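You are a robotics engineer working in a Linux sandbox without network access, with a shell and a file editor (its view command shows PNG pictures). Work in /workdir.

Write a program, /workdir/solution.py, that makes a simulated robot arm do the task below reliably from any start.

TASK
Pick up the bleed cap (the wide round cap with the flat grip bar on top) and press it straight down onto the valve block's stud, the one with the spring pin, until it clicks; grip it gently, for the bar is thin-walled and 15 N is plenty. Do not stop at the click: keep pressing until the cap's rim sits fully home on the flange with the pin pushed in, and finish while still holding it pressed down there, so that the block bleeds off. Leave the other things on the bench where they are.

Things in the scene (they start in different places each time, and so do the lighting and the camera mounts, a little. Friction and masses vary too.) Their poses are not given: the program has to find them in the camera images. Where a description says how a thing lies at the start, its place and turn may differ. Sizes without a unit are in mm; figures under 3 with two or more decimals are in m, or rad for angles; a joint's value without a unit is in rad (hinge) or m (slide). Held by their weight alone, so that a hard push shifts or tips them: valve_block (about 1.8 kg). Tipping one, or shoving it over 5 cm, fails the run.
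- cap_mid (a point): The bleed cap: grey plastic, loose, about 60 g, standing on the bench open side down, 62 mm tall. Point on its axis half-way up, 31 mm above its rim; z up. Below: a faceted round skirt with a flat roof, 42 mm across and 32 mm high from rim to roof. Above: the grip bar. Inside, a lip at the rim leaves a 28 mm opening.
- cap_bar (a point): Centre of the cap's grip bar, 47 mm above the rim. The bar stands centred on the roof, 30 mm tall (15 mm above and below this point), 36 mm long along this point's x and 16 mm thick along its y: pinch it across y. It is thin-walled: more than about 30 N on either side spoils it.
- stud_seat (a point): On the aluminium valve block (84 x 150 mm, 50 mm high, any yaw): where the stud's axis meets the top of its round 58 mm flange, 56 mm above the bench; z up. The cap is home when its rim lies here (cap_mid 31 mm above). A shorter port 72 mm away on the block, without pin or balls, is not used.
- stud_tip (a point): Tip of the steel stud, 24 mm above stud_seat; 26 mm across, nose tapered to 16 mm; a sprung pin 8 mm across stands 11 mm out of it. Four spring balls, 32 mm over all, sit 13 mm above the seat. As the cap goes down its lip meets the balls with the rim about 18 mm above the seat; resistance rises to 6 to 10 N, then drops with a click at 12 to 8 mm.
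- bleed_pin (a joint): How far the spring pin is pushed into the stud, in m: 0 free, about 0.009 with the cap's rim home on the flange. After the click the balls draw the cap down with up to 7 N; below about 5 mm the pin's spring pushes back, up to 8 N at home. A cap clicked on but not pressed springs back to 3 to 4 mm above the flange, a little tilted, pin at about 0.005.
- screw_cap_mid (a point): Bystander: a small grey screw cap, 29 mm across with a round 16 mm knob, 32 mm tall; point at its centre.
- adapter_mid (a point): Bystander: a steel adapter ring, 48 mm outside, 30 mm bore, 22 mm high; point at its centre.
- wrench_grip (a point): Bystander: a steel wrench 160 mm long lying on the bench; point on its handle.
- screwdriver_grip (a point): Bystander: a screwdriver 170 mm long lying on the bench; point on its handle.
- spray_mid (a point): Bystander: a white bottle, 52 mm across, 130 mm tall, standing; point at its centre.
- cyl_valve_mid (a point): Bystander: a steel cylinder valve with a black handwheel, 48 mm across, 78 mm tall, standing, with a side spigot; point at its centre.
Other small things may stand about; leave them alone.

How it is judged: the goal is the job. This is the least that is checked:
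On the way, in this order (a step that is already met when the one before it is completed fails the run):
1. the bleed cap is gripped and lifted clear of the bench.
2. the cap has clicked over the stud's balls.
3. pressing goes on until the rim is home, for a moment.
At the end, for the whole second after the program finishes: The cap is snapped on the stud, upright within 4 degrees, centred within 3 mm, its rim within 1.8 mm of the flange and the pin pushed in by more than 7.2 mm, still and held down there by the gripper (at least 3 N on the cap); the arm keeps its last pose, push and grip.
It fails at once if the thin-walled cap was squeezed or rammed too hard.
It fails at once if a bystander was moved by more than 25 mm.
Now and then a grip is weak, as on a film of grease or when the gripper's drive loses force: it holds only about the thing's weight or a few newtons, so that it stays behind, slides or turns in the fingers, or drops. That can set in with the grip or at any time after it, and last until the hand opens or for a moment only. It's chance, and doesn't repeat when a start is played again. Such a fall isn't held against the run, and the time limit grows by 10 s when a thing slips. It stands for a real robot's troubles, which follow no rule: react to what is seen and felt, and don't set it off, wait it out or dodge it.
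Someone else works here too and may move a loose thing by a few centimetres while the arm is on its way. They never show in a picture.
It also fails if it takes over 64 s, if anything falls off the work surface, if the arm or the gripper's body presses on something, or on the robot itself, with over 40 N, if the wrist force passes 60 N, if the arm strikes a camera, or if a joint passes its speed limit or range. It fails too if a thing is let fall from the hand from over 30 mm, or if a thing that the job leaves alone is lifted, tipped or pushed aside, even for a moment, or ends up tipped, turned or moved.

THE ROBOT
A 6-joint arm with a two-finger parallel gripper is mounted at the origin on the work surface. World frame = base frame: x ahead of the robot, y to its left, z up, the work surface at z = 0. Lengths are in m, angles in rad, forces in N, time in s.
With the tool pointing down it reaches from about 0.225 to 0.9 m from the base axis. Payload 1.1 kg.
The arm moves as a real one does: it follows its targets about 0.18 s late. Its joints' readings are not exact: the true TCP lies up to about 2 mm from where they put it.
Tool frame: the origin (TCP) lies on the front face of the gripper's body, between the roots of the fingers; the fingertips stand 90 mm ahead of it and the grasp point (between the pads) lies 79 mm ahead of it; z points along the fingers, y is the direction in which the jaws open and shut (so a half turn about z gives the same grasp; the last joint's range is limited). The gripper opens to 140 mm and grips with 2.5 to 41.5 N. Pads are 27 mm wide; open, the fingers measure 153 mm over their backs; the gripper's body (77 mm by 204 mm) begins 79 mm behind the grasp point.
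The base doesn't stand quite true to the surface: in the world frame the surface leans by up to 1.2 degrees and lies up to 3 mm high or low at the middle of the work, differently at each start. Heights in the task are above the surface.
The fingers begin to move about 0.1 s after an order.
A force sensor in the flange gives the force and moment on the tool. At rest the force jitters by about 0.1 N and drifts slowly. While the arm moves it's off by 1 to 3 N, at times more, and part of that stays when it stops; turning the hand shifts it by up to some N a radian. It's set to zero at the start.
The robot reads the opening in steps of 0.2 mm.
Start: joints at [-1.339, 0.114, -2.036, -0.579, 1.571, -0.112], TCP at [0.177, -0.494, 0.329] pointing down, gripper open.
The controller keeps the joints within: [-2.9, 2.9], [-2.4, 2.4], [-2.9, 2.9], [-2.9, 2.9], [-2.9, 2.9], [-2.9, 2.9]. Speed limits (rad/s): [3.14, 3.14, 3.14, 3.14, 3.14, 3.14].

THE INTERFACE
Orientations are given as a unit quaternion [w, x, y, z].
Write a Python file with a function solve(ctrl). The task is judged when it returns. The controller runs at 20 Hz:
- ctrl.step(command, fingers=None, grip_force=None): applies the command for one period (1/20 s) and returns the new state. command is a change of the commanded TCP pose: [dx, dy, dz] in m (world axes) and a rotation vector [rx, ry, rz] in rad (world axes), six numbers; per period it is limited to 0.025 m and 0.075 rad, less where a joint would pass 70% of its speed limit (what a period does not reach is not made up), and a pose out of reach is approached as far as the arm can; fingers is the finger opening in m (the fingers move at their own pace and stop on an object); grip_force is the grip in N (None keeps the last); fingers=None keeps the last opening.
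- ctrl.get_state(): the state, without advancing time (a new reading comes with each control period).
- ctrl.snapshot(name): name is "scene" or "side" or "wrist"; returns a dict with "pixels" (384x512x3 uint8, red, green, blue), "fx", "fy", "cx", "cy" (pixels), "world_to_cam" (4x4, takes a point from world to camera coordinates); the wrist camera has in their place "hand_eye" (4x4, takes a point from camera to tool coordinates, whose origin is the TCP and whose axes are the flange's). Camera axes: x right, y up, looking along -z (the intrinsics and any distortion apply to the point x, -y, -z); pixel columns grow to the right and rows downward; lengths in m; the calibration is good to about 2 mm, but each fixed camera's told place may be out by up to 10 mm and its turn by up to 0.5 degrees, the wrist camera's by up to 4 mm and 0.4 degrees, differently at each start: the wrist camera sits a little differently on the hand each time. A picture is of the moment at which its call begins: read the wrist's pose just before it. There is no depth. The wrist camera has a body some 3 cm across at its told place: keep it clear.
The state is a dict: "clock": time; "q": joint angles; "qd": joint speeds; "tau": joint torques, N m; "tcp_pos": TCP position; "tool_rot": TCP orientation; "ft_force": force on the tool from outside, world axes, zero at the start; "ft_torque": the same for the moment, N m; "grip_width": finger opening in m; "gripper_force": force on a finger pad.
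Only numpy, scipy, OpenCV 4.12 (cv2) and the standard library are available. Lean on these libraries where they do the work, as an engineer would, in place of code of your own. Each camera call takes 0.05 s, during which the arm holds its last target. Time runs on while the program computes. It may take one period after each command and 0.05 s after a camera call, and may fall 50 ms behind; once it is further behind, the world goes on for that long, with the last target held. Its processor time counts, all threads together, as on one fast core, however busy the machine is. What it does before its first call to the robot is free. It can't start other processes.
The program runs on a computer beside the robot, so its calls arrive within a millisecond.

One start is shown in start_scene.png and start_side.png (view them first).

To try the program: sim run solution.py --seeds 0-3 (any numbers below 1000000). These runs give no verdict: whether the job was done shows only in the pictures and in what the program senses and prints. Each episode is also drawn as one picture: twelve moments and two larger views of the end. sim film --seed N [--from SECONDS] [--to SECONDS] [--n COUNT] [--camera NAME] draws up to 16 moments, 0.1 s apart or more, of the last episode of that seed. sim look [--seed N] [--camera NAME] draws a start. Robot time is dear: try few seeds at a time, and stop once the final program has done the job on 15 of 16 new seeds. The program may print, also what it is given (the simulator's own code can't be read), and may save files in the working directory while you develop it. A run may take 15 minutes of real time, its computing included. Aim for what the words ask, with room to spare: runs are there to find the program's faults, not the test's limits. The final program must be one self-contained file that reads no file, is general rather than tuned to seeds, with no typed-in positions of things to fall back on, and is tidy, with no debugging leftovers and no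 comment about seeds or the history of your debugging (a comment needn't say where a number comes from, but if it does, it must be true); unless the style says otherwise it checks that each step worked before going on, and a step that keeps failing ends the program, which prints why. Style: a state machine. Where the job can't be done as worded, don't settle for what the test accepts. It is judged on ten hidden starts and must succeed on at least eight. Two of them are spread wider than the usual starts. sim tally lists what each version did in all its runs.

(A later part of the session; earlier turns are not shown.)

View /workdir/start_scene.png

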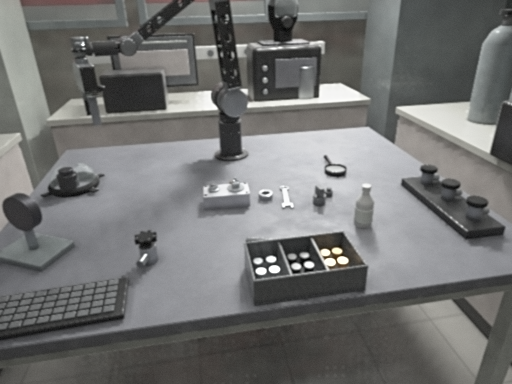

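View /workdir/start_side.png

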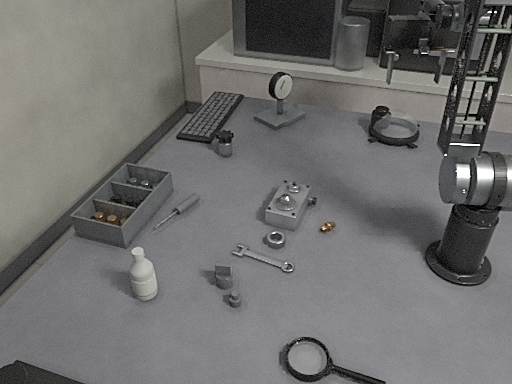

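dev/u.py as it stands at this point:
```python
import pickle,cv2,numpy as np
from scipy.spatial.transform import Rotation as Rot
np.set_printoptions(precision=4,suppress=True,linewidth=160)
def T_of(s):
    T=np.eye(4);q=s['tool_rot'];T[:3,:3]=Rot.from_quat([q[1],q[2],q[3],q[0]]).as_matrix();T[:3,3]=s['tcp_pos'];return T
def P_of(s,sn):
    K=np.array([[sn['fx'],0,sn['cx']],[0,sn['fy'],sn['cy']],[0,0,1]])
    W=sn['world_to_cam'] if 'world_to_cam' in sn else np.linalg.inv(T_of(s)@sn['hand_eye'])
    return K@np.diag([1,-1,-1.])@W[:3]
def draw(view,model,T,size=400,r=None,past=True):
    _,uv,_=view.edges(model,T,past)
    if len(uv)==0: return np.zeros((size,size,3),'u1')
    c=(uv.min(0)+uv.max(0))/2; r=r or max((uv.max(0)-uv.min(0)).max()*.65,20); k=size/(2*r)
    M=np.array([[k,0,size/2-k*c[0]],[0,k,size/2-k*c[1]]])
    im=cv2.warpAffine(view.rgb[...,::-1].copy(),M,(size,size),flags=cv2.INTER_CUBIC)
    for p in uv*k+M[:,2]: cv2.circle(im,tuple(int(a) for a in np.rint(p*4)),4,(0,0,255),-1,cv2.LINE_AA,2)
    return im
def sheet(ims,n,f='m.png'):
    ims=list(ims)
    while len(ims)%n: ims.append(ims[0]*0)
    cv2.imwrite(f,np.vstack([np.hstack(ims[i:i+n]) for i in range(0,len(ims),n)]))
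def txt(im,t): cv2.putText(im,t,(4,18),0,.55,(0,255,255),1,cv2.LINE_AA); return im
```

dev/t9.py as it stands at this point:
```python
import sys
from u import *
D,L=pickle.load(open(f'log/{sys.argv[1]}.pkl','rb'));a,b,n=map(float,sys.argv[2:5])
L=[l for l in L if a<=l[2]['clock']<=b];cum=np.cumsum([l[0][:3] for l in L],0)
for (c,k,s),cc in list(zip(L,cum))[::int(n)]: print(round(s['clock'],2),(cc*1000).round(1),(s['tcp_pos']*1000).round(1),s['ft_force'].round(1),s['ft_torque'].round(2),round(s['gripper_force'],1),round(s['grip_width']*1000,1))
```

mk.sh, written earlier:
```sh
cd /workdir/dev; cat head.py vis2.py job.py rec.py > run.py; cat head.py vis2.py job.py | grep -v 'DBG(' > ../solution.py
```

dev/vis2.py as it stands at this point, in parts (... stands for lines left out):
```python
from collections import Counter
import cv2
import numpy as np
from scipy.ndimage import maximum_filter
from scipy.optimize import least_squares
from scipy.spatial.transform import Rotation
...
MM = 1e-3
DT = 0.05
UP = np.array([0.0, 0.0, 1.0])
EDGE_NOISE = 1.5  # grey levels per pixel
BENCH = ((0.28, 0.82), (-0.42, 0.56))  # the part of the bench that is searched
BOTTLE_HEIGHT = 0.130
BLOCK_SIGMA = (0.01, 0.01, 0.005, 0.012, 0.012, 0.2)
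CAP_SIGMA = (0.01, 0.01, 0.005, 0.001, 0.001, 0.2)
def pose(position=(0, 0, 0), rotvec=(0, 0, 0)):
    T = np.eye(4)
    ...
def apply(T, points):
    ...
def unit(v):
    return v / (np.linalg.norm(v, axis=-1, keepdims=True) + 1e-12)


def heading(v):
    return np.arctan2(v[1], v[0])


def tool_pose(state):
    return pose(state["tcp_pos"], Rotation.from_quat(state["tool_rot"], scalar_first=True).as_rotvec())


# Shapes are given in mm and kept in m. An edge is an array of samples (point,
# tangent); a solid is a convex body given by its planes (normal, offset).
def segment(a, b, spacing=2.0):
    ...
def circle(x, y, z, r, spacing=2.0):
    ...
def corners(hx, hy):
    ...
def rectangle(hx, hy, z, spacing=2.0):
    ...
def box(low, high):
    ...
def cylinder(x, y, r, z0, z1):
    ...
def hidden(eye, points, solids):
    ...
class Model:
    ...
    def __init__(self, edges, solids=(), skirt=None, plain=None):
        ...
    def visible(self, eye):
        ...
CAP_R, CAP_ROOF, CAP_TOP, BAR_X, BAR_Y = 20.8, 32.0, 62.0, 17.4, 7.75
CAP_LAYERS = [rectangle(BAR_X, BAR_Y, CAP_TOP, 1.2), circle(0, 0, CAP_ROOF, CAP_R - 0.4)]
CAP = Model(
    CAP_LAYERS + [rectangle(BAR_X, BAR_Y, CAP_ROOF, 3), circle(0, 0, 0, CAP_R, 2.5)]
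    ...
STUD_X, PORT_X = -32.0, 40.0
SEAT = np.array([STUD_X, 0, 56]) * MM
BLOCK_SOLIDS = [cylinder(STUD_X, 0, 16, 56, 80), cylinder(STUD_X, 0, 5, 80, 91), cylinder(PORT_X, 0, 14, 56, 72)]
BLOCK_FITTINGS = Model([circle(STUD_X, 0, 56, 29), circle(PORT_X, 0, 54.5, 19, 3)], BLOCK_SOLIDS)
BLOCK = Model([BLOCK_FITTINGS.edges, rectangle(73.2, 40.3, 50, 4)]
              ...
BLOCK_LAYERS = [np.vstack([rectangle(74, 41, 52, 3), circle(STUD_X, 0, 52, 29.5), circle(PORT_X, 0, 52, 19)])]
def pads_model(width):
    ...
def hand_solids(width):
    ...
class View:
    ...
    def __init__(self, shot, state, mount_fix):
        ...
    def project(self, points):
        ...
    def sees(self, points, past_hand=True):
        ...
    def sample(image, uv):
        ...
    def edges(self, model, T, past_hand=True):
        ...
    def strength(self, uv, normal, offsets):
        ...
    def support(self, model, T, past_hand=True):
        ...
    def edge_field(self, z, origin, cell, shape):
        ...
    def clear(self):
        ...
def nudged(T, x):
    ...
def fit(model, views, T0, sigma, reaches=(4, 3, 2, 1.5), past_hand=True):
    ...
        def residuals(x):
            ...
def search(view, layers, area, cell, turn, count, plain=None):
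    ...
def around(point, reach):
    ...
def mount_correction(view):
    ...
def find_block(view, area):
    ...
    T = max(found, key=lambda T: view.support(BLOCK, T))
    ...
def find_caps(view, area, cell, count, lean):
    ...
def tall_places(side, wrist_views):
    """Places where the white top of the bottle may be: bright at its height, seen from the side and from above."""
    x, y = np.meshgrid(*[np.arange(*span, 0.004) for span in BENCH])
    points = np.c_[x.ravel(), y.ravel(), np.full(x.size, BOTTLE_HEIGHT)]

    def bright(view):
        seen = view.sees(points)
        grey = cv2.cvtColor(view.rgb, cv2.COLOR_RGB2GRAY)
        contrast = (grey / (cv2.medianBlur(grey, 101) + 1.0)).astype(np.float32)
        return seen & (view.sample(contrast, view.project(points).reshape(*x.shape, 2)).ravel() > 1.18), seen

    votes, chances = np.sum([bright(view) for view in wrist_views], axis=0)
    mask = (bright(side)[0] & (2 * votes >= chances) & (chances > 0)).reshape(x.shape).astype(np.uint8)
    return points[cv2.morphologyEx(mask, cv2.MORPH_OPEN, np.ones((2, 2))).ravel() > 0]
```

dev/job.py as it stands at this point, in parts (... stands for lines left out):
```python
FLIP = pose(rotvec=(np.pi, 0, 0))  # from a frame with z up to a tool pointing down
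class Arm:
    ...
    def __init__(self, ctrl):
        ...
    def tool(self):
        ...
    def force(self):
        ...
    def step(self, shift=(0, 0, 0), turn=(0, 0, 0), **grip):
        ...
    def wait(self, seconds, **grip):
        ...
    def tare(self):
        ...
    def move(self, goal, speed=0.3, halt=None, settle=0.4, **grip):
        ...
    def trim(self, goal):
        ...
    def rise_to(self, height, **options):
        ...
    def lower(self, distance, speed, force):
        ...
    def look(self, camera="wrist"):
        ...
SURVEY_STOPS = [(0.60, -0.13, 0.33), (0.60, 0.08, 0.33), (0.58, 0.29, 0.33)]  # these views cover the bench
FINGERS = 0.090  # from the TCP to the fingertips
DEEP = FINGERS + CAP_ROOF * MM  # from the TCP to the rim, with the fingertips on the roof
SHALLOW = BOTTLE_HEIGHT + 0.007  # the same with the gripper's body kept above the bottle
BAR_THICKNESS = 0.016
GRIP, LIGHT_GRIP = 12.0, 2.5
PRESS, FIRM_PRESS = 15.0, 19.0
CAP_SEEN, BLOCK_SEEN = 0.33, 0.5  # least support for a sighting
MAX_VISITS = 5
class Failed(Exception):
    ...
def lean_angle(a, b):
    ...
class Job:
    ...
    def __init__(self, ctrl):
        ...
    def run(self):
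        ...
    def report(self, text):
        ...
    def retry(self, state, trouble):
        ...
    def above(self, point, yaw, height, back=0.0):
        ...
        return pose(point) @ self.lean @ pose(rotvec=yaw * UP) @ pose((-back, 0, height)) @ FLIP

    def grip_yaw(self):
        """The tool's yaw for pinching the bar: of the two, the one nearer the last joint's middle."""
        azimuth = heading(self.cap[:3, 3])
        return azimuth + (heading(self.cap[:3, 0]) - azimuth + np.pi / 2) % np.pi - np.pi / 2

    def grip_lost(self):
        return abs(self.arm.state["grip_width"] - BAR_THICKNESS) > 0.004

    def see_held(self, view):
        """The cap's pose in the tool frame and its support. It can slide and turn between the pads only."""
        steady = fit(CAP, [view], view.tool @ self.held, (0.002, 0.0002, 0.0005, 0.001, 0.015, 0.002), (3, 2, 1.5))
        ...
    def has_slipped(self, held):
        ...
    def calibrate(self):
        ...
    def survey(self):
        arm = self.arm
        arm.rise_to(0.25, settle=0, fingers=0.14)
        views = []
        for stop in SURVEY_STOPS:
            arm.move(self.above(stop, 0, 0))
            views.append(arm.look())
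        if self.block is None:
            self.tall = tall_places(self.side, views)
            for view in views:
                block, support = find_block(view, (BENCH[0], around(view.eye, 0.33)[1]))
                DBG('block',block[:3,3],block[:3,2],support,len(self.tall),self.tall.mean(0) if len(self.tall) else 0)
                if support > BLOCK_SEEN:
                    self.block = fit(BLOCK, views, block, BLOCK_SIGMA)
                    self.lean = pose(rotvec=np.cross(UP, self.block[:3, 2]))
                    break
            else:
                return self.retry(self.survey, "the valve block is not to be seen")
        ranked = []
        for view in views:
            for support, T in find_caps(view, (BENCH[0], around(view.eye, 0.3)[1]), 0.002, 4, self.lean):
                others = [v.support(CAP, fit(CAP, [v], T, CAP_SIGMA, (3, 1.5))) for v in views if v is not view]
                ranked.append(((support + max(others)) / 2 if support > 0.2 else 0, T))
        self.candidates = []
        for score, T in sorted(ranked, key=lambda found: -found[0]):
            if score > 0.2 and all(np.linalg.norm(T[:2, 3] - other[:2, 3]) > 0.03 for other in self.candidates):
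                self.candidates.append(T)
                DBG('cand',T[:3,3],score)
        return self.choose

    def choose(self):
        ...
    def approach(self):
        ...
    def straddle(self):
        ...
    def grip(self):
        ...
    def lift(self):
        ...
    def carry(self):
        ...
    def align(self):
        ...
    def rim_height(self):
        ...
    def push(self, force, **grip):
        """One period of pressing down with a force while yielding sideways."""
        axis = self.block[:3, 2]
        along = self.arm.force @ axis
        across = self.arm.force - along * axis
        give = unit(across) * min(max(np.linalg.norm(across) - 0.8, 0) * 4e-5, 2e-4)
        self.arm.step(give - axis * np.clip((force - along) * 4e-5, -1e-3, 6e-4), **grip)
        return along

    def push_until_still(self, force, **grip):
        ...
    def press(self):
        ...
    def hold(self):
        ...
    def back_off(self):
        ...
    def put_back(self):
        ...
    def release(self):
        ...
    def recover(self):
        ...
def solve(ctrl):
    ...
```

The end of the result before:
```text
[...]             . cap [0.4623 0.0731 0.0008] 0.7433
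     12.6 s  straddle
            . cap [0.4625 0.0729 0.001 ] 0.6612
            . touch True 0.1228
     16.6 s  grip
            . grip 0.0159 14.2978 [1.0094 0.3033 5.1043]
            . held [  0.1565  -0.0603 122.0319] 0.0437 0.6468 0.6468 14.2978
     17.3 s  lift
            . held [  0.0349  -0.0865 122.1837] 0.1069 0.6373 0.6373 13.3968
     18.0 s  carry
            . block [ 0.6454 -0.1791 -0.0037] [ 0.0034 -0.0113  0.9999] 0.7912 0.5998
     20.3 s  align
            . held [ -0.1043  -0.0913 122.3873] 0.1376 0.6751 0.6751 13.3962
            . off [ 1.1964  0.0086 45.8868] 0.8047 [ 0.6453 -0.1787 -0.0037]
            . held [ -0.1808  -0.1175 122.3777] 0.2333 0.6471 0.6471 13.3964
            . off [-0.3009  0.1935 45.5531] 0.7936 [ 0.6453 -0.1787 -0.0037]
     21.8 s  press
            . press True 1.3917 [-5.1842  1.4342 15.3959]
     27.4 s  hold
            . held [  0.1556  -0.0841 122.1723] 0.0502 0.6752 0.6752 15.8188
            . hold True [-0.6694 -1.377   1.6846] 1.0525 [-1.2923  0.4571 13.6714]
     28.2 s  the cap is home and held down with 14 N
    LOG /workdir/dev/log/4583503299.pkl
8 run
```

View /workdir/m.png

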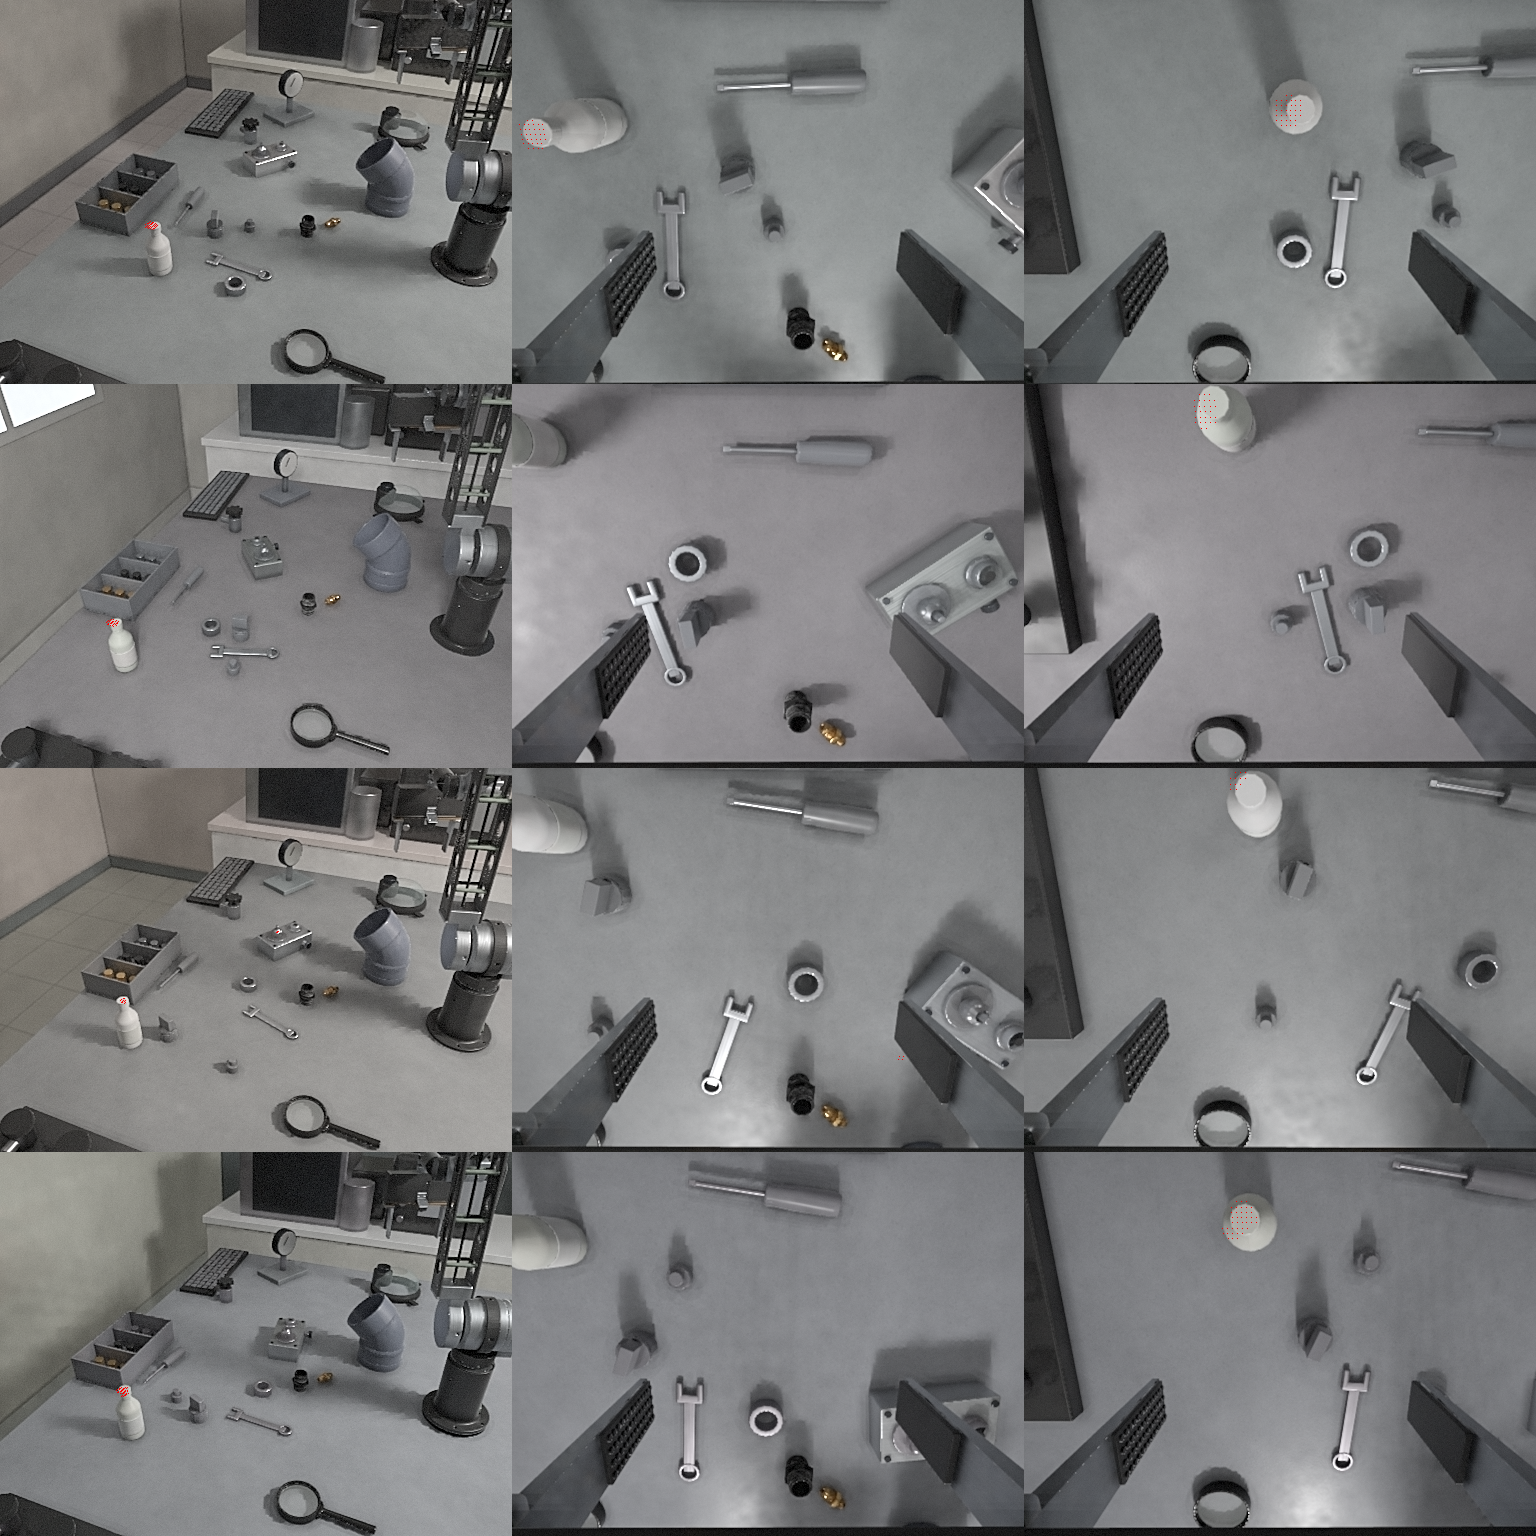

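```bash
cd /workdir/dev; python3 - <<'E'
s=open('vis2.py').read()
s=s.replace(" & (chances > 0))",")")
open('vis2.py','w').write(s)
s=open('job.py').read()
a=s.index('        """The tool\'s yaw for pinching');b=s.index('    def grip_lost')
s=s[:a]+'''        """The tool's yaw for pinching the bar: of the two, the nearer one that the last joint allows."""
        azimuth = heading(self.cap[:3, 3])
        middle = azimuth + np.clip(wrap(heading(self.arm.target[:3, 0]) - azimuth), -0.3, 0.3)
        return middle + wrap(2 * (heading(self.cap[:3, 0]) - middle)) / 2

'''+s[b:]
s=s.replace("ranked.append(((support + max(others)) / 2 if support > 0.2 else 0, T))","ranked.append((0.7 * support + 0.3 * max(others), T))")
s=s.replace("        self.arm.step(give - axis * np.clip((force - along) * 4e-5, -1e-3, 6e-4), **grip)","        gain = 4e-5 if self.rim_height() > 0.005 else 2.5e-5\n        self.arm.step(give - axis * np.clip((force - along) * gain, -1e-3, 6e-4), **grip)")
open('job.py','w').write(s)
s=open('vis2.py').read()
s=s.replace("def tool_pose(","def wrap(angle):\n    return (angle + np.pi) % (2 * np.pi) - np.pi\n\n\ndef tool_pose(")
open('vis2.py','w').write(s)
E
cat > inj1.py <<'E'

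_carry=Job.carry
def carry(self):
    if not getattr(self,'inj',0):
        self.inj=1; c=self.arm.ctrl; st=c.step; n=[0]; k=int(np.random.default_rng().integers(10,50)); print('drop at step',k)
        def step(cmd,**g):
            n[0]+=1
            if n[0]==k: g['fingers']=.0166
            if n[0]==k+6: g['fingers']=0
            return st(cmd,**g)
        c.step=step
    return _carry(self)
Job.carry=carry
E
cat > stop.py <<'E'
_ch=Job.choose
def choose(self):
    if getattr(self,'inj',0): return None
    return _ch(self)
Job.choose=choose
E
sh mk.sh; cat run.py inj1.py stop.py > run2.py; cd ..; sim run dev/run2.py --seeds 14-19 | grep -v -e printed -e '\. held' -e '\. cap' -e '\. grip' -e straddle -e approach
```

```text
seed 14: ran (28.54 s, 4.39 s of it while the program computed)
  peaks (forces smoothed over 0.04 s; joint_speed as a share of its limit): {'wrist_N': 5.68, 'joint_speed': 0.48}
      0.0 s  calibrate
            . [1.0802 0.2979 1.7698] 0.8616
      3.2 s  survey
            . block [ 0.663  -0.129   0.0015] [-0.0066  0.0045  1.    ] 0.8109 235 [ 0.3843 -0.1253  0.13  ]
            . cand [0.58   0.2469 0.0044] 0.5826
            . cand [0.3677 0.0346 0.0002] 0.2649
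      7.1 s  choose
            . touch True 0.1232
     17.0 s  grip
     17.6 s  lift
     18.4 s  carry
    drop at step 11
     19.4 s    the cap has dropped
     19.4 s  recover
     19.9 s  survey
     25.5 s  choose
    LOG /workdir/dev/log/4653161464.pkl
seed 15: ran (27.37 s, 4.27 s of it while the program computed)
  peaks (forces smoothed over 0.04 s; joint_speed as a share of its limit): {'wrist_N': 5.3, 'joint_speed': 0.37}
      0.0 s  calibrate
            . [-1.2476  4.86    3.6912] 0.8404
      3.2 s  survey
            . block [ 0.5114 -0.2104 -0.0061] [-0.0102 -0.0098  0.9999] 0.7813 79 [ 0.6889 -0.0909  0.13  ]
            . cand [0.5539 0.1747 0.0015] 0.5576
            . cand [0.366  0.0406 0.0001] 0.266
      7.1 s  choose
            . touch True 0.1223
     16.1 s  grip
     16.8 s  lift
     17.5 s  carry
    drop at step 20
     18.9 s    the cap has dropped
     18.9 s  recover
     19.4 s  survey
     24.4 s  choose
    LOG /workdir/dev/log/4652934144.pkl
seed 16: ran (27.28 s, 4.28 s of it while the program computed)
  peaks (forces smoothed over 0.04 s; joint_speed as a share of its limit): {'wrist_N': 5.76, 'joint_speed': 0.19}; upsets: ['cap was moved 20 mm at 4.8 s']
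      0.0 s  calibrate
            . [1.4439 1.8517 3.3934] 0.8682
      3.2 s  survey
            . block [ 0.4739 -0.0631  0.0021] [-0.0045  0.0067  1.    ] 0.7404 34 [0.6564 0.292  0.13  ]
            . cand [0.5724 0.0984 0.0014] 0.6669
      7.1 s  choose
            . touch True 0.1222
     16.4 s  grip
     17.1 s  lift
     17.8 s  carry
    drop at step 11
     18.8 s    the cap has dropped
     18.8 s  recover
     19.3 s  survey
            . cand [0.6466 0.278  0.0015] 0.2065
     24.4 s  choose
    LOG /workdir/dev/log/4654808906.pkl
seed 17: ran (27.67 s, 4.28 s of it while the program computed)
  peaks (forces smoothed over 0.04 s; joint_speed as a share of its limit): {'wrist_N': 1.77, 'joint_speed': 0.36}
      0.0 s  calibrate
            . [-2.8911  1.9217  3.5537] 0.829
      3.2 s  survey
            . block [ 0.6237 -0.1672 -0.002 ] [ 0.0043 -0.008   1.    ] 0.829 756 [ 0.6028 -0.0184  0.13  ]
            . cand [0.5659 0.337  0.0033] 0.5658
      7.1 s  choose
     15.7 s  grip
     16.3 s  lift
     17.1 s  carry
    drop at step 46
     19.8 s    the cap has dropped
     19.8 s  recover
     20.3 s  survey
            . cand [0.3564 0.0421 0.0003] 0.2336
     24.7 s  choose
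    LOG /workdir/dev/log/4652246058.pkl
seed 18: ran (26.46 s, 4.56 s of it while the program computed)
  peaks (forces smoothed over 0.04 s; joint_speed as a share of its limit): {'wrist_N': 1.91, 'joint_speed': 0.35}; upsets: ['cap was moved 35 mm at 9.9 s']
      0.0 s  calibrate
            . [1.6419 0.7529 3.8584] 0.8792
      3.2 s  survey
            . block [ 0.5001 -0.1176  0.0011] [-0.0048 -0.0172  0.9998] 0.748 325 [ 0.355  -0.1131  0.13  ]
            . cand [0.5887 0.2903 0.0014] 0.4964
      7.1 s  choose
     14.3 s  grip
     15.0 s  lift
     15.9 s  carry
    drop at step 41
     18.5 s    the cap has dropped
     18.5 s  recover
     19.0 s  survey
            . cand [ 0.3599  0.0362 -0.0036] 0.2072
     23.5 s  choose
    LOG /workdir/dev/log/4675107186.pkl
seed 19: ran (27.53 s, 4.48 s of it while the program computed)
  peaks (forces smoothed over 0.04 s; joint_speed as a share of its limit): {'wrist_N': 6.59, 'joint_speed': 0.22}
      0.0 s  calibrate
            . [0.4797 3.3557 1.0839] 0.8591
      3.2 s  survey
            . block [ 0.6294 -0.0443  0.0011] [-0.0022 -0.0037  1.    ] 0.8053 218 [0.3507 0.0243 0.13  ]
            . cand [ 0.4891  0.1259 -0.0013] 0.6849
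            . cand [0.6795 0.2758 0.0067] 0.2411
      7.1 s  choose
            . touch True 0.1222
     16.5 s  grip
     17.2 s  lift
     17.9 s  carry
    drop at step 17
     19.2 s    the cap has dropped
     19.2 s  recover
     19.7 s  survey
     24.5 s  choose
    LOG /workdir/dev/log/4675882726.pkl
seed 14 drawn, picture: /workdir/pics/film_24_14.png
seed 15 drawn, picture: /workdir/pics/film_24_15.png
seed 16 drawn, picture: /workdir/pics/film_24_16.png
seed 17 drawn, picture: /workdir/pics/film_24_17.png
seed 18 drawn, picture: /workdir/pics/film_24_18.png
seed 19 drawn, picture: /workdir/pics/film_24_19.png
6 run
```

```bash
cd /workdir/dev; cat > t11.py <<'E'
from u import *
I=[]
for f in ['4653161464','4652934144','4654808906','4652246058','4675107186','4675882726']:
    D,L=pickle.load(open(f'log/{f}.pkl','rb'))
    I+=[d[2]['pixels'][...,::-1] for d in D[-3:]]
sheet(I[:9],3,'../m.png');sheet(I[9:],3,'../m2.png')
E
python3 t11.py; cd ..; sim film --seed 14 --from 18.8 --to 20.3 --n 16 --camera side
```

View /workdir/m.png

View /workdir/m2.png

```text
picture: /workdir/pics/part_0_14.png
```

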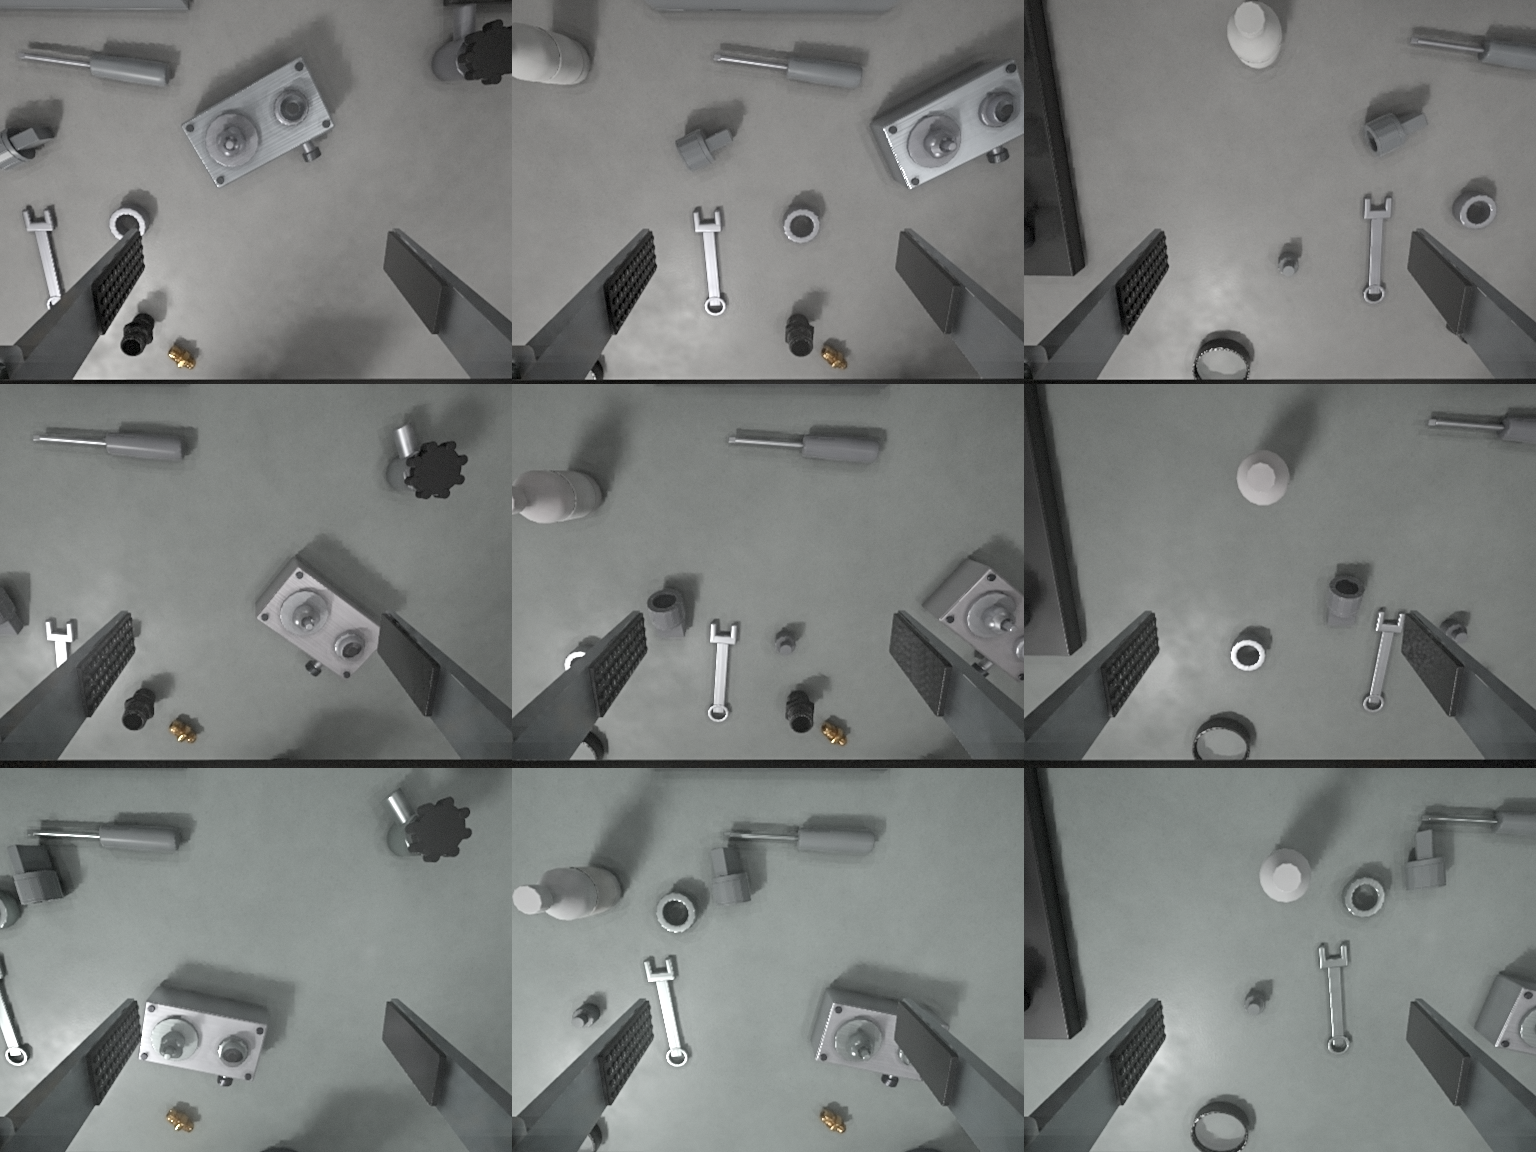

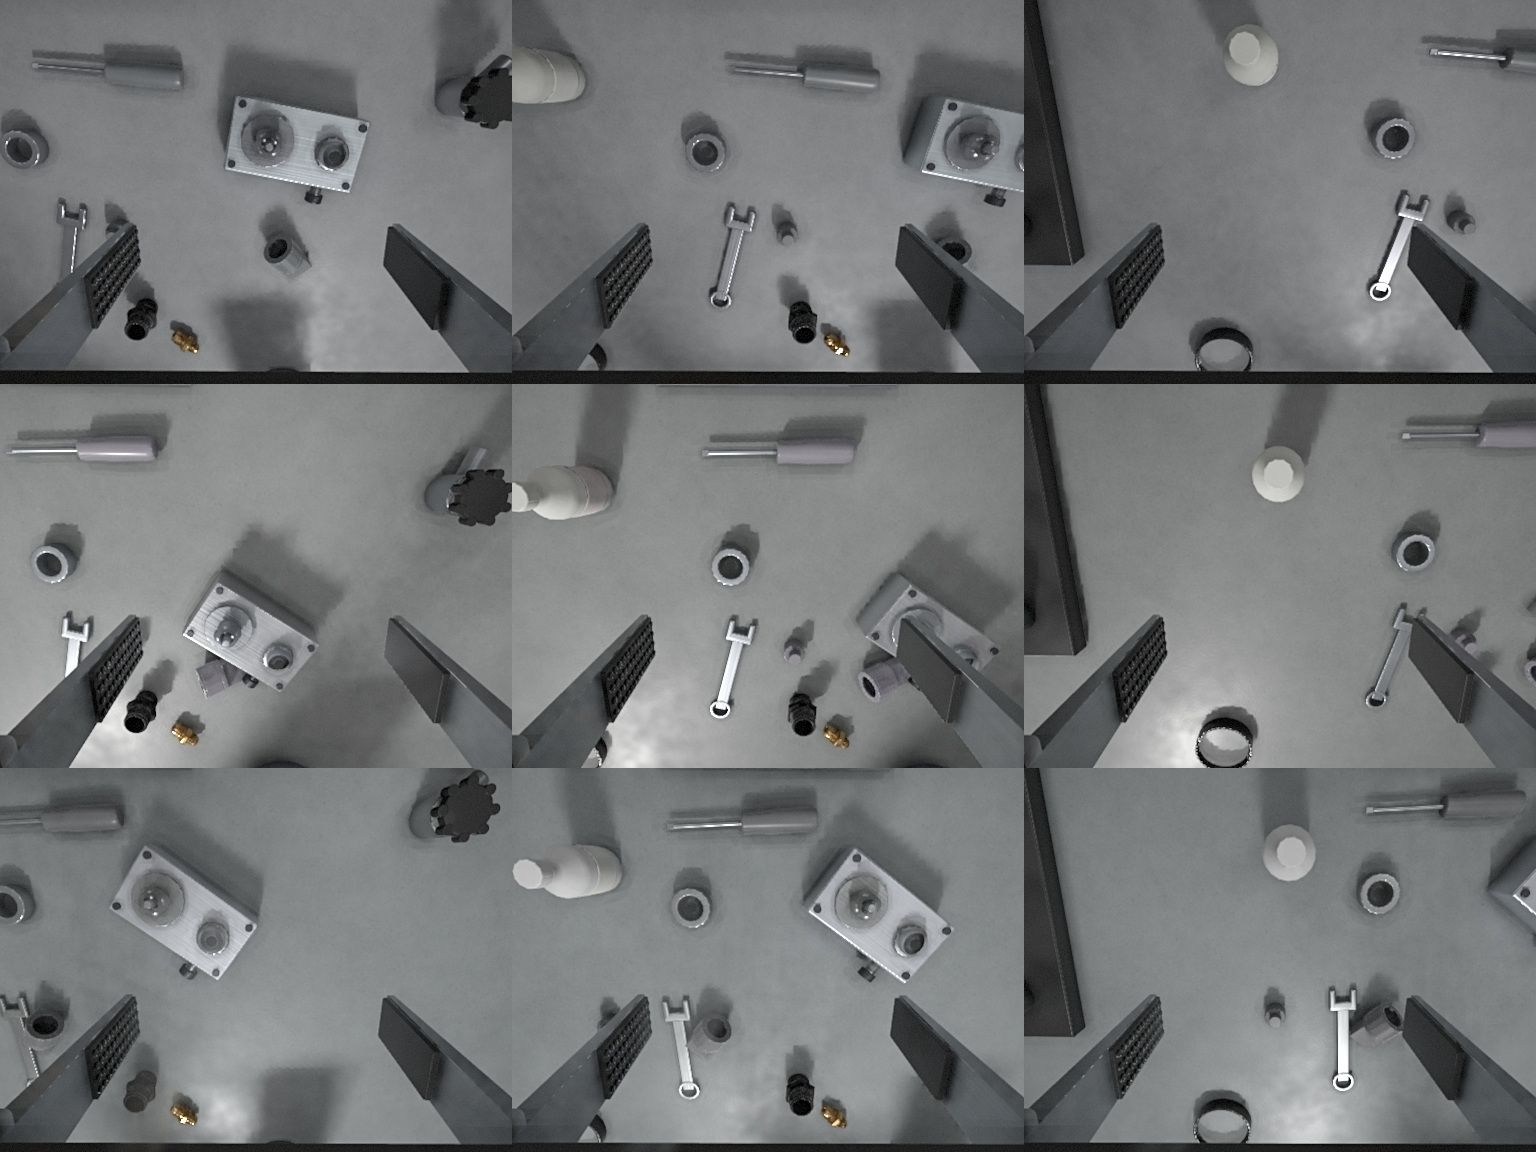

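View /workdir/pics/part_0_14.png

```bash
cd /workdir; sim tally; cd dev; python3 t9.py 4583437117 19.5 28 4
```

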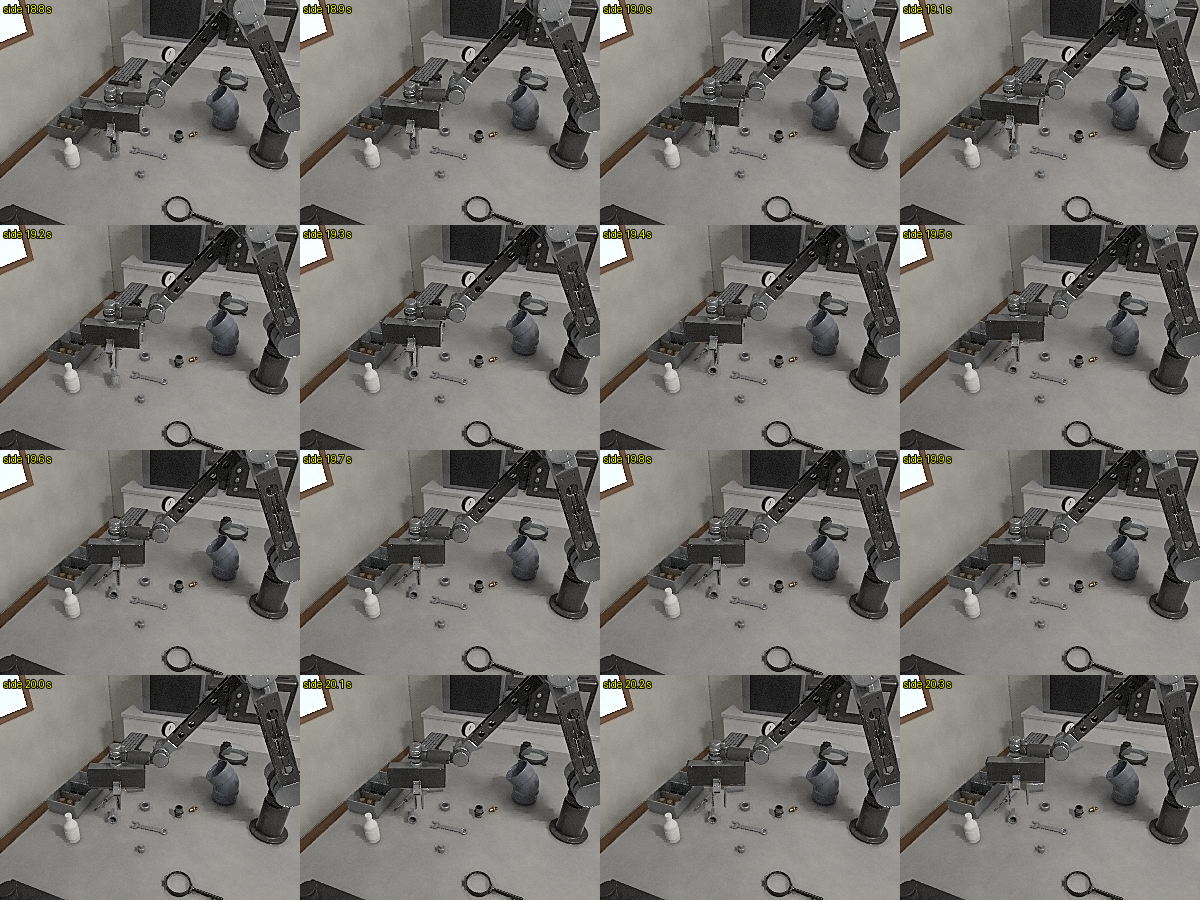

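```text
version 1, dev/p0.py: 1 runs, on seeds 1; peak wrist force 0 N, highest fall 0 mm, largest shift of a thing to be left alone 0 mm
version 2, dev/p1.py: 3 runs, on seeds 1-3; peak wrist force 1 N, highest fall 0 mm, largest shift of a thing to be left alone 0 mm
version 3, dev/run.py: 2 runs, on seeds 4-5; peak wrist force 22 N, highest fall 0 mm, largest shift of a thing to be left alone 0 mm
version 4, dev/run.py: 4 runs, on seeds 0-3; peak wrist force 16 N, highest fall 0 mm, largest shift of a thing to be left alone 0 mm
version 5, dev/run.py: 8 runs, on seeds 6-13; peak wrist force 20 N, highest fall 0 mm, largest shift of a thing to be left alone 0 mm
version 6, dev/run2.py: 6 runs, on seeds 14-19; peak wrist force 7 N, highest fall 110 mm, largest shift of a thing to be left alone 3 mm
The program as it stands hasn't run.
19.52 [-0. -0.  0.] [392.1 -24.  227.4] [ 0.4 -0.6 -0.8] [ 0.04  0.03 -0.03] 13.8 15.9
19.77 [ 1.4 -0.2 -0.1] [391.3 -24.5 227.2] [ 0.8 -0.7 -0.8] [ 0.05  0.02 -0.03] 13.8 15.9
19.97 [26.  -2.9 -1.9] [396.4 -25.6 227. ] [-0.3 -0.4 -0.3] [ 0.04  0.07 -0.01] 13.8 15.9
20.17 [55.  -6.2 -3.9] [422.7 -29.1 225.4] [ 0.6 -0.8 -0.1] [ 0.06  0.   -0.02] 13.8 15.9
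20.37 [60.2 -6.8 -4.3] [445.9 -31.7 223.1] [ 0.8 -0.5 -0.9] [ 0.05 -0.06 -0.01] 13.8 15.9
20.57 [60.2 -6.8 -4.3] [450.5 -31.7 223.1] [ 0.4 -0.4 -0.6] [ 0.04  0.01 -0.01] 13.8 15.9
20.82 [59.4 -6.2 -4.3] [451.1 -31.6 223.3] [ 0.3 -0.6 -1. ] [ 0.04 -0.   -0.01] 13.8 15.9
21.02 [59.1 -6.  -4.3] [451.1 -31.1 223.3] [ 0.3 -0.2 -1. ] [ 0.04 -0.   -0.02] 13.8 15.9
21.27 [59.1 -6.  -4.3] [450.3 -30.9 222.9] [ 0.5 -0.8 -0.8] [ 0.06  0.01 -0.03] 10.5 15.9
21.47 [59.1 -6.  -5.3] [450.2 -30.8 223. ] [ 0.5 -1.  -0.8] [ 0.06  0.01 -0.02] 10.5 15.9
21.67 [59.1 -6.  -9.1] [450.3 -30.9 222.2] [ 0.5 -1.4 -0.1] [ 0.07  0.   -0.02] 10.5 15.9
21.87 [ 59.1  -6.  -12.9] [450.2 -30.8 217.9] [ 0.4 -0.9 -0.4] [ 0.07  0.01 -0.03] 10.5 15.9
22.07 [ 59.1  -6.  -16.7] [450.2 -30.8 214. ] [ 0.8 -0.8 -0.6] [ 0.06 -0.   -0.02] 10.5 15.9
22.27 [ 59.1  -6.  -20.5] [450.2 -30.9 210.2] [ 0.5 -0.4 -0.5] [ 0.07  0.   -0.02] 10.5 15.9
22.47 [ 59.1  -6.  -23.4] [450.2 -30.9 206.4] [ 0.7 -0.7 -0.5] [ 0.06  0.02 -0.03] 10.5 15.9
22.67 [ 59.1  -6.  -24. ] [450.1 -30.9 204.2] [ 0.5 -0.8 -0.9] [ 0.07  0.02 -0.04] 10.5 15.9
22.87 [ 59.1  -6.1 -26.4] [450.3 -30.9 203.2] [ 0.8 -0.9 -0.7] [ 0.07  0.   -0.02] 10.5 15.9
23.07 [ 59.1  -6.1 -28.7] [450.2 -30.9 200.7] [ 0.1 -1.  -0.2] [ 0.08 -0.01 -0.02] 10.5 15.9
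23.27 [ 59.1  -6.1 -31. ] [450.3 -30.9 198.4] [ 0.6 -0.8  0.2] [ 0.03 -0.01 -0.02] 10.5 15.9
23.47 [ 59.1  -6.1 -33.1] [451.  -31.1 197.1] [-0.3 -1.4  5. ] [-0.14  0.18 -0.04] 11.3 15.9
23.67 [ 59.1  -6.2 -34.2] [452.  -31.3 196.5] [-0.4 -0.5  9.6] [ 0.06  0.28 -0.02] 10.7 15.9
23.87 [ 59.1  -6.2 -34.8] [452.5 -31.4 196. ] [-0.2 -0.2 10.6] [ 0.06  0.29 -0.04] 10.5 15.9
24.07 [ 59.1  -6.2 -35.4] [452.5 -31.4 195.4] [-0.4 -0.2 10.8] [ 0.07  0.28 -0.04] 10.5 15.9
24.27 [ 59.1  -6.2 -35.9] [452.5 -31.4 194.9] [-0.3 -0.6 10.7] [ 0.04  0.25 -0.03] 10.4 15.9
24.47 [ 59.1  -6.2 -36.5] [452.5 -31.4 194.2] [ 0.1 -0.8  9.7] [ 0.03  0.14 -0.04] 10.3 15.9
24.67 [ 59.1  -6.2 -37.3] [452.4 -31.4 193.4] [ 0.9 -0.9  8.6] [-0.02 -0.02 -0.04] 10.3 15.9
24.87 [ 59.1  -6.2 -38.3] [452.2 -31.3 192.2] [ 1.1 -1.   6.2] [-0.1  -0.19 -0.03] 10.2 15.9
25.07 [ 59.2  -6.3 -40. ] [450.2 -31.1 188.9] [-0.1 -3.2 -1.2] [-0.43  0.01 -0.04] 10.3 15.9
25.27 [ 59.2  -6.5 -42.1] [450.1 -31.  186.9] [-0.1 -2.7  1.2] [-0.41  0.07 -0.02] 10.5 15.9
25.47 [ 59.1  -6.7 -44.2] [450.5 -31.1 185.2] [ 0.1 -2.4  2.6] [-0.29  0.01 -0.02] 10.6 15.9
25.67 [ 59.1  -6.8 -45.9] [450.7 -31.3 183.5] [-0.1 -0.3  4.7] [-0.01  0.02 -0.02] 10.5 15.9
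25.87 [ 59.1  -6.9 -47.4] [450.7 -31.3 181.8] [0.4 0.5 5.5] [ 0.18 -0.03 -0.01] 10.5 15.9
26.07 [ 59.1  -6.8 -48.8] [450.7 -31.3 180.3] [-0.   0.6  6.3] [ 0.23  0.05 -0.02] 10.5 15.9
26.27 [ 59.1  -6.8 -49.7] [451.3 -31.4 179.8] [-0.6  0.7 11.5] [ 0.39  0.18 -0.03] 11.0 15.9
26.47 [ 59.   -6.6 -50. ] [451.8 -31.5 179.8] [-0.5  0.6 13.8] [ 0.45  0.18 -0.02] 10.8 15.9
26.67 [ 59.   -6.5 -50.1] [452.  -31.5 179.8] [-0.6  0.9 14. ] [ 0.46  0.18 -0.01] 10.5 15.9
26.87 [ 58.9  -6.4 -50.1] [452.  -31.5 179.8] [-0.7  0.8 13.6] [ 0.49  0.17 -0.01] 10.4 15.9
```

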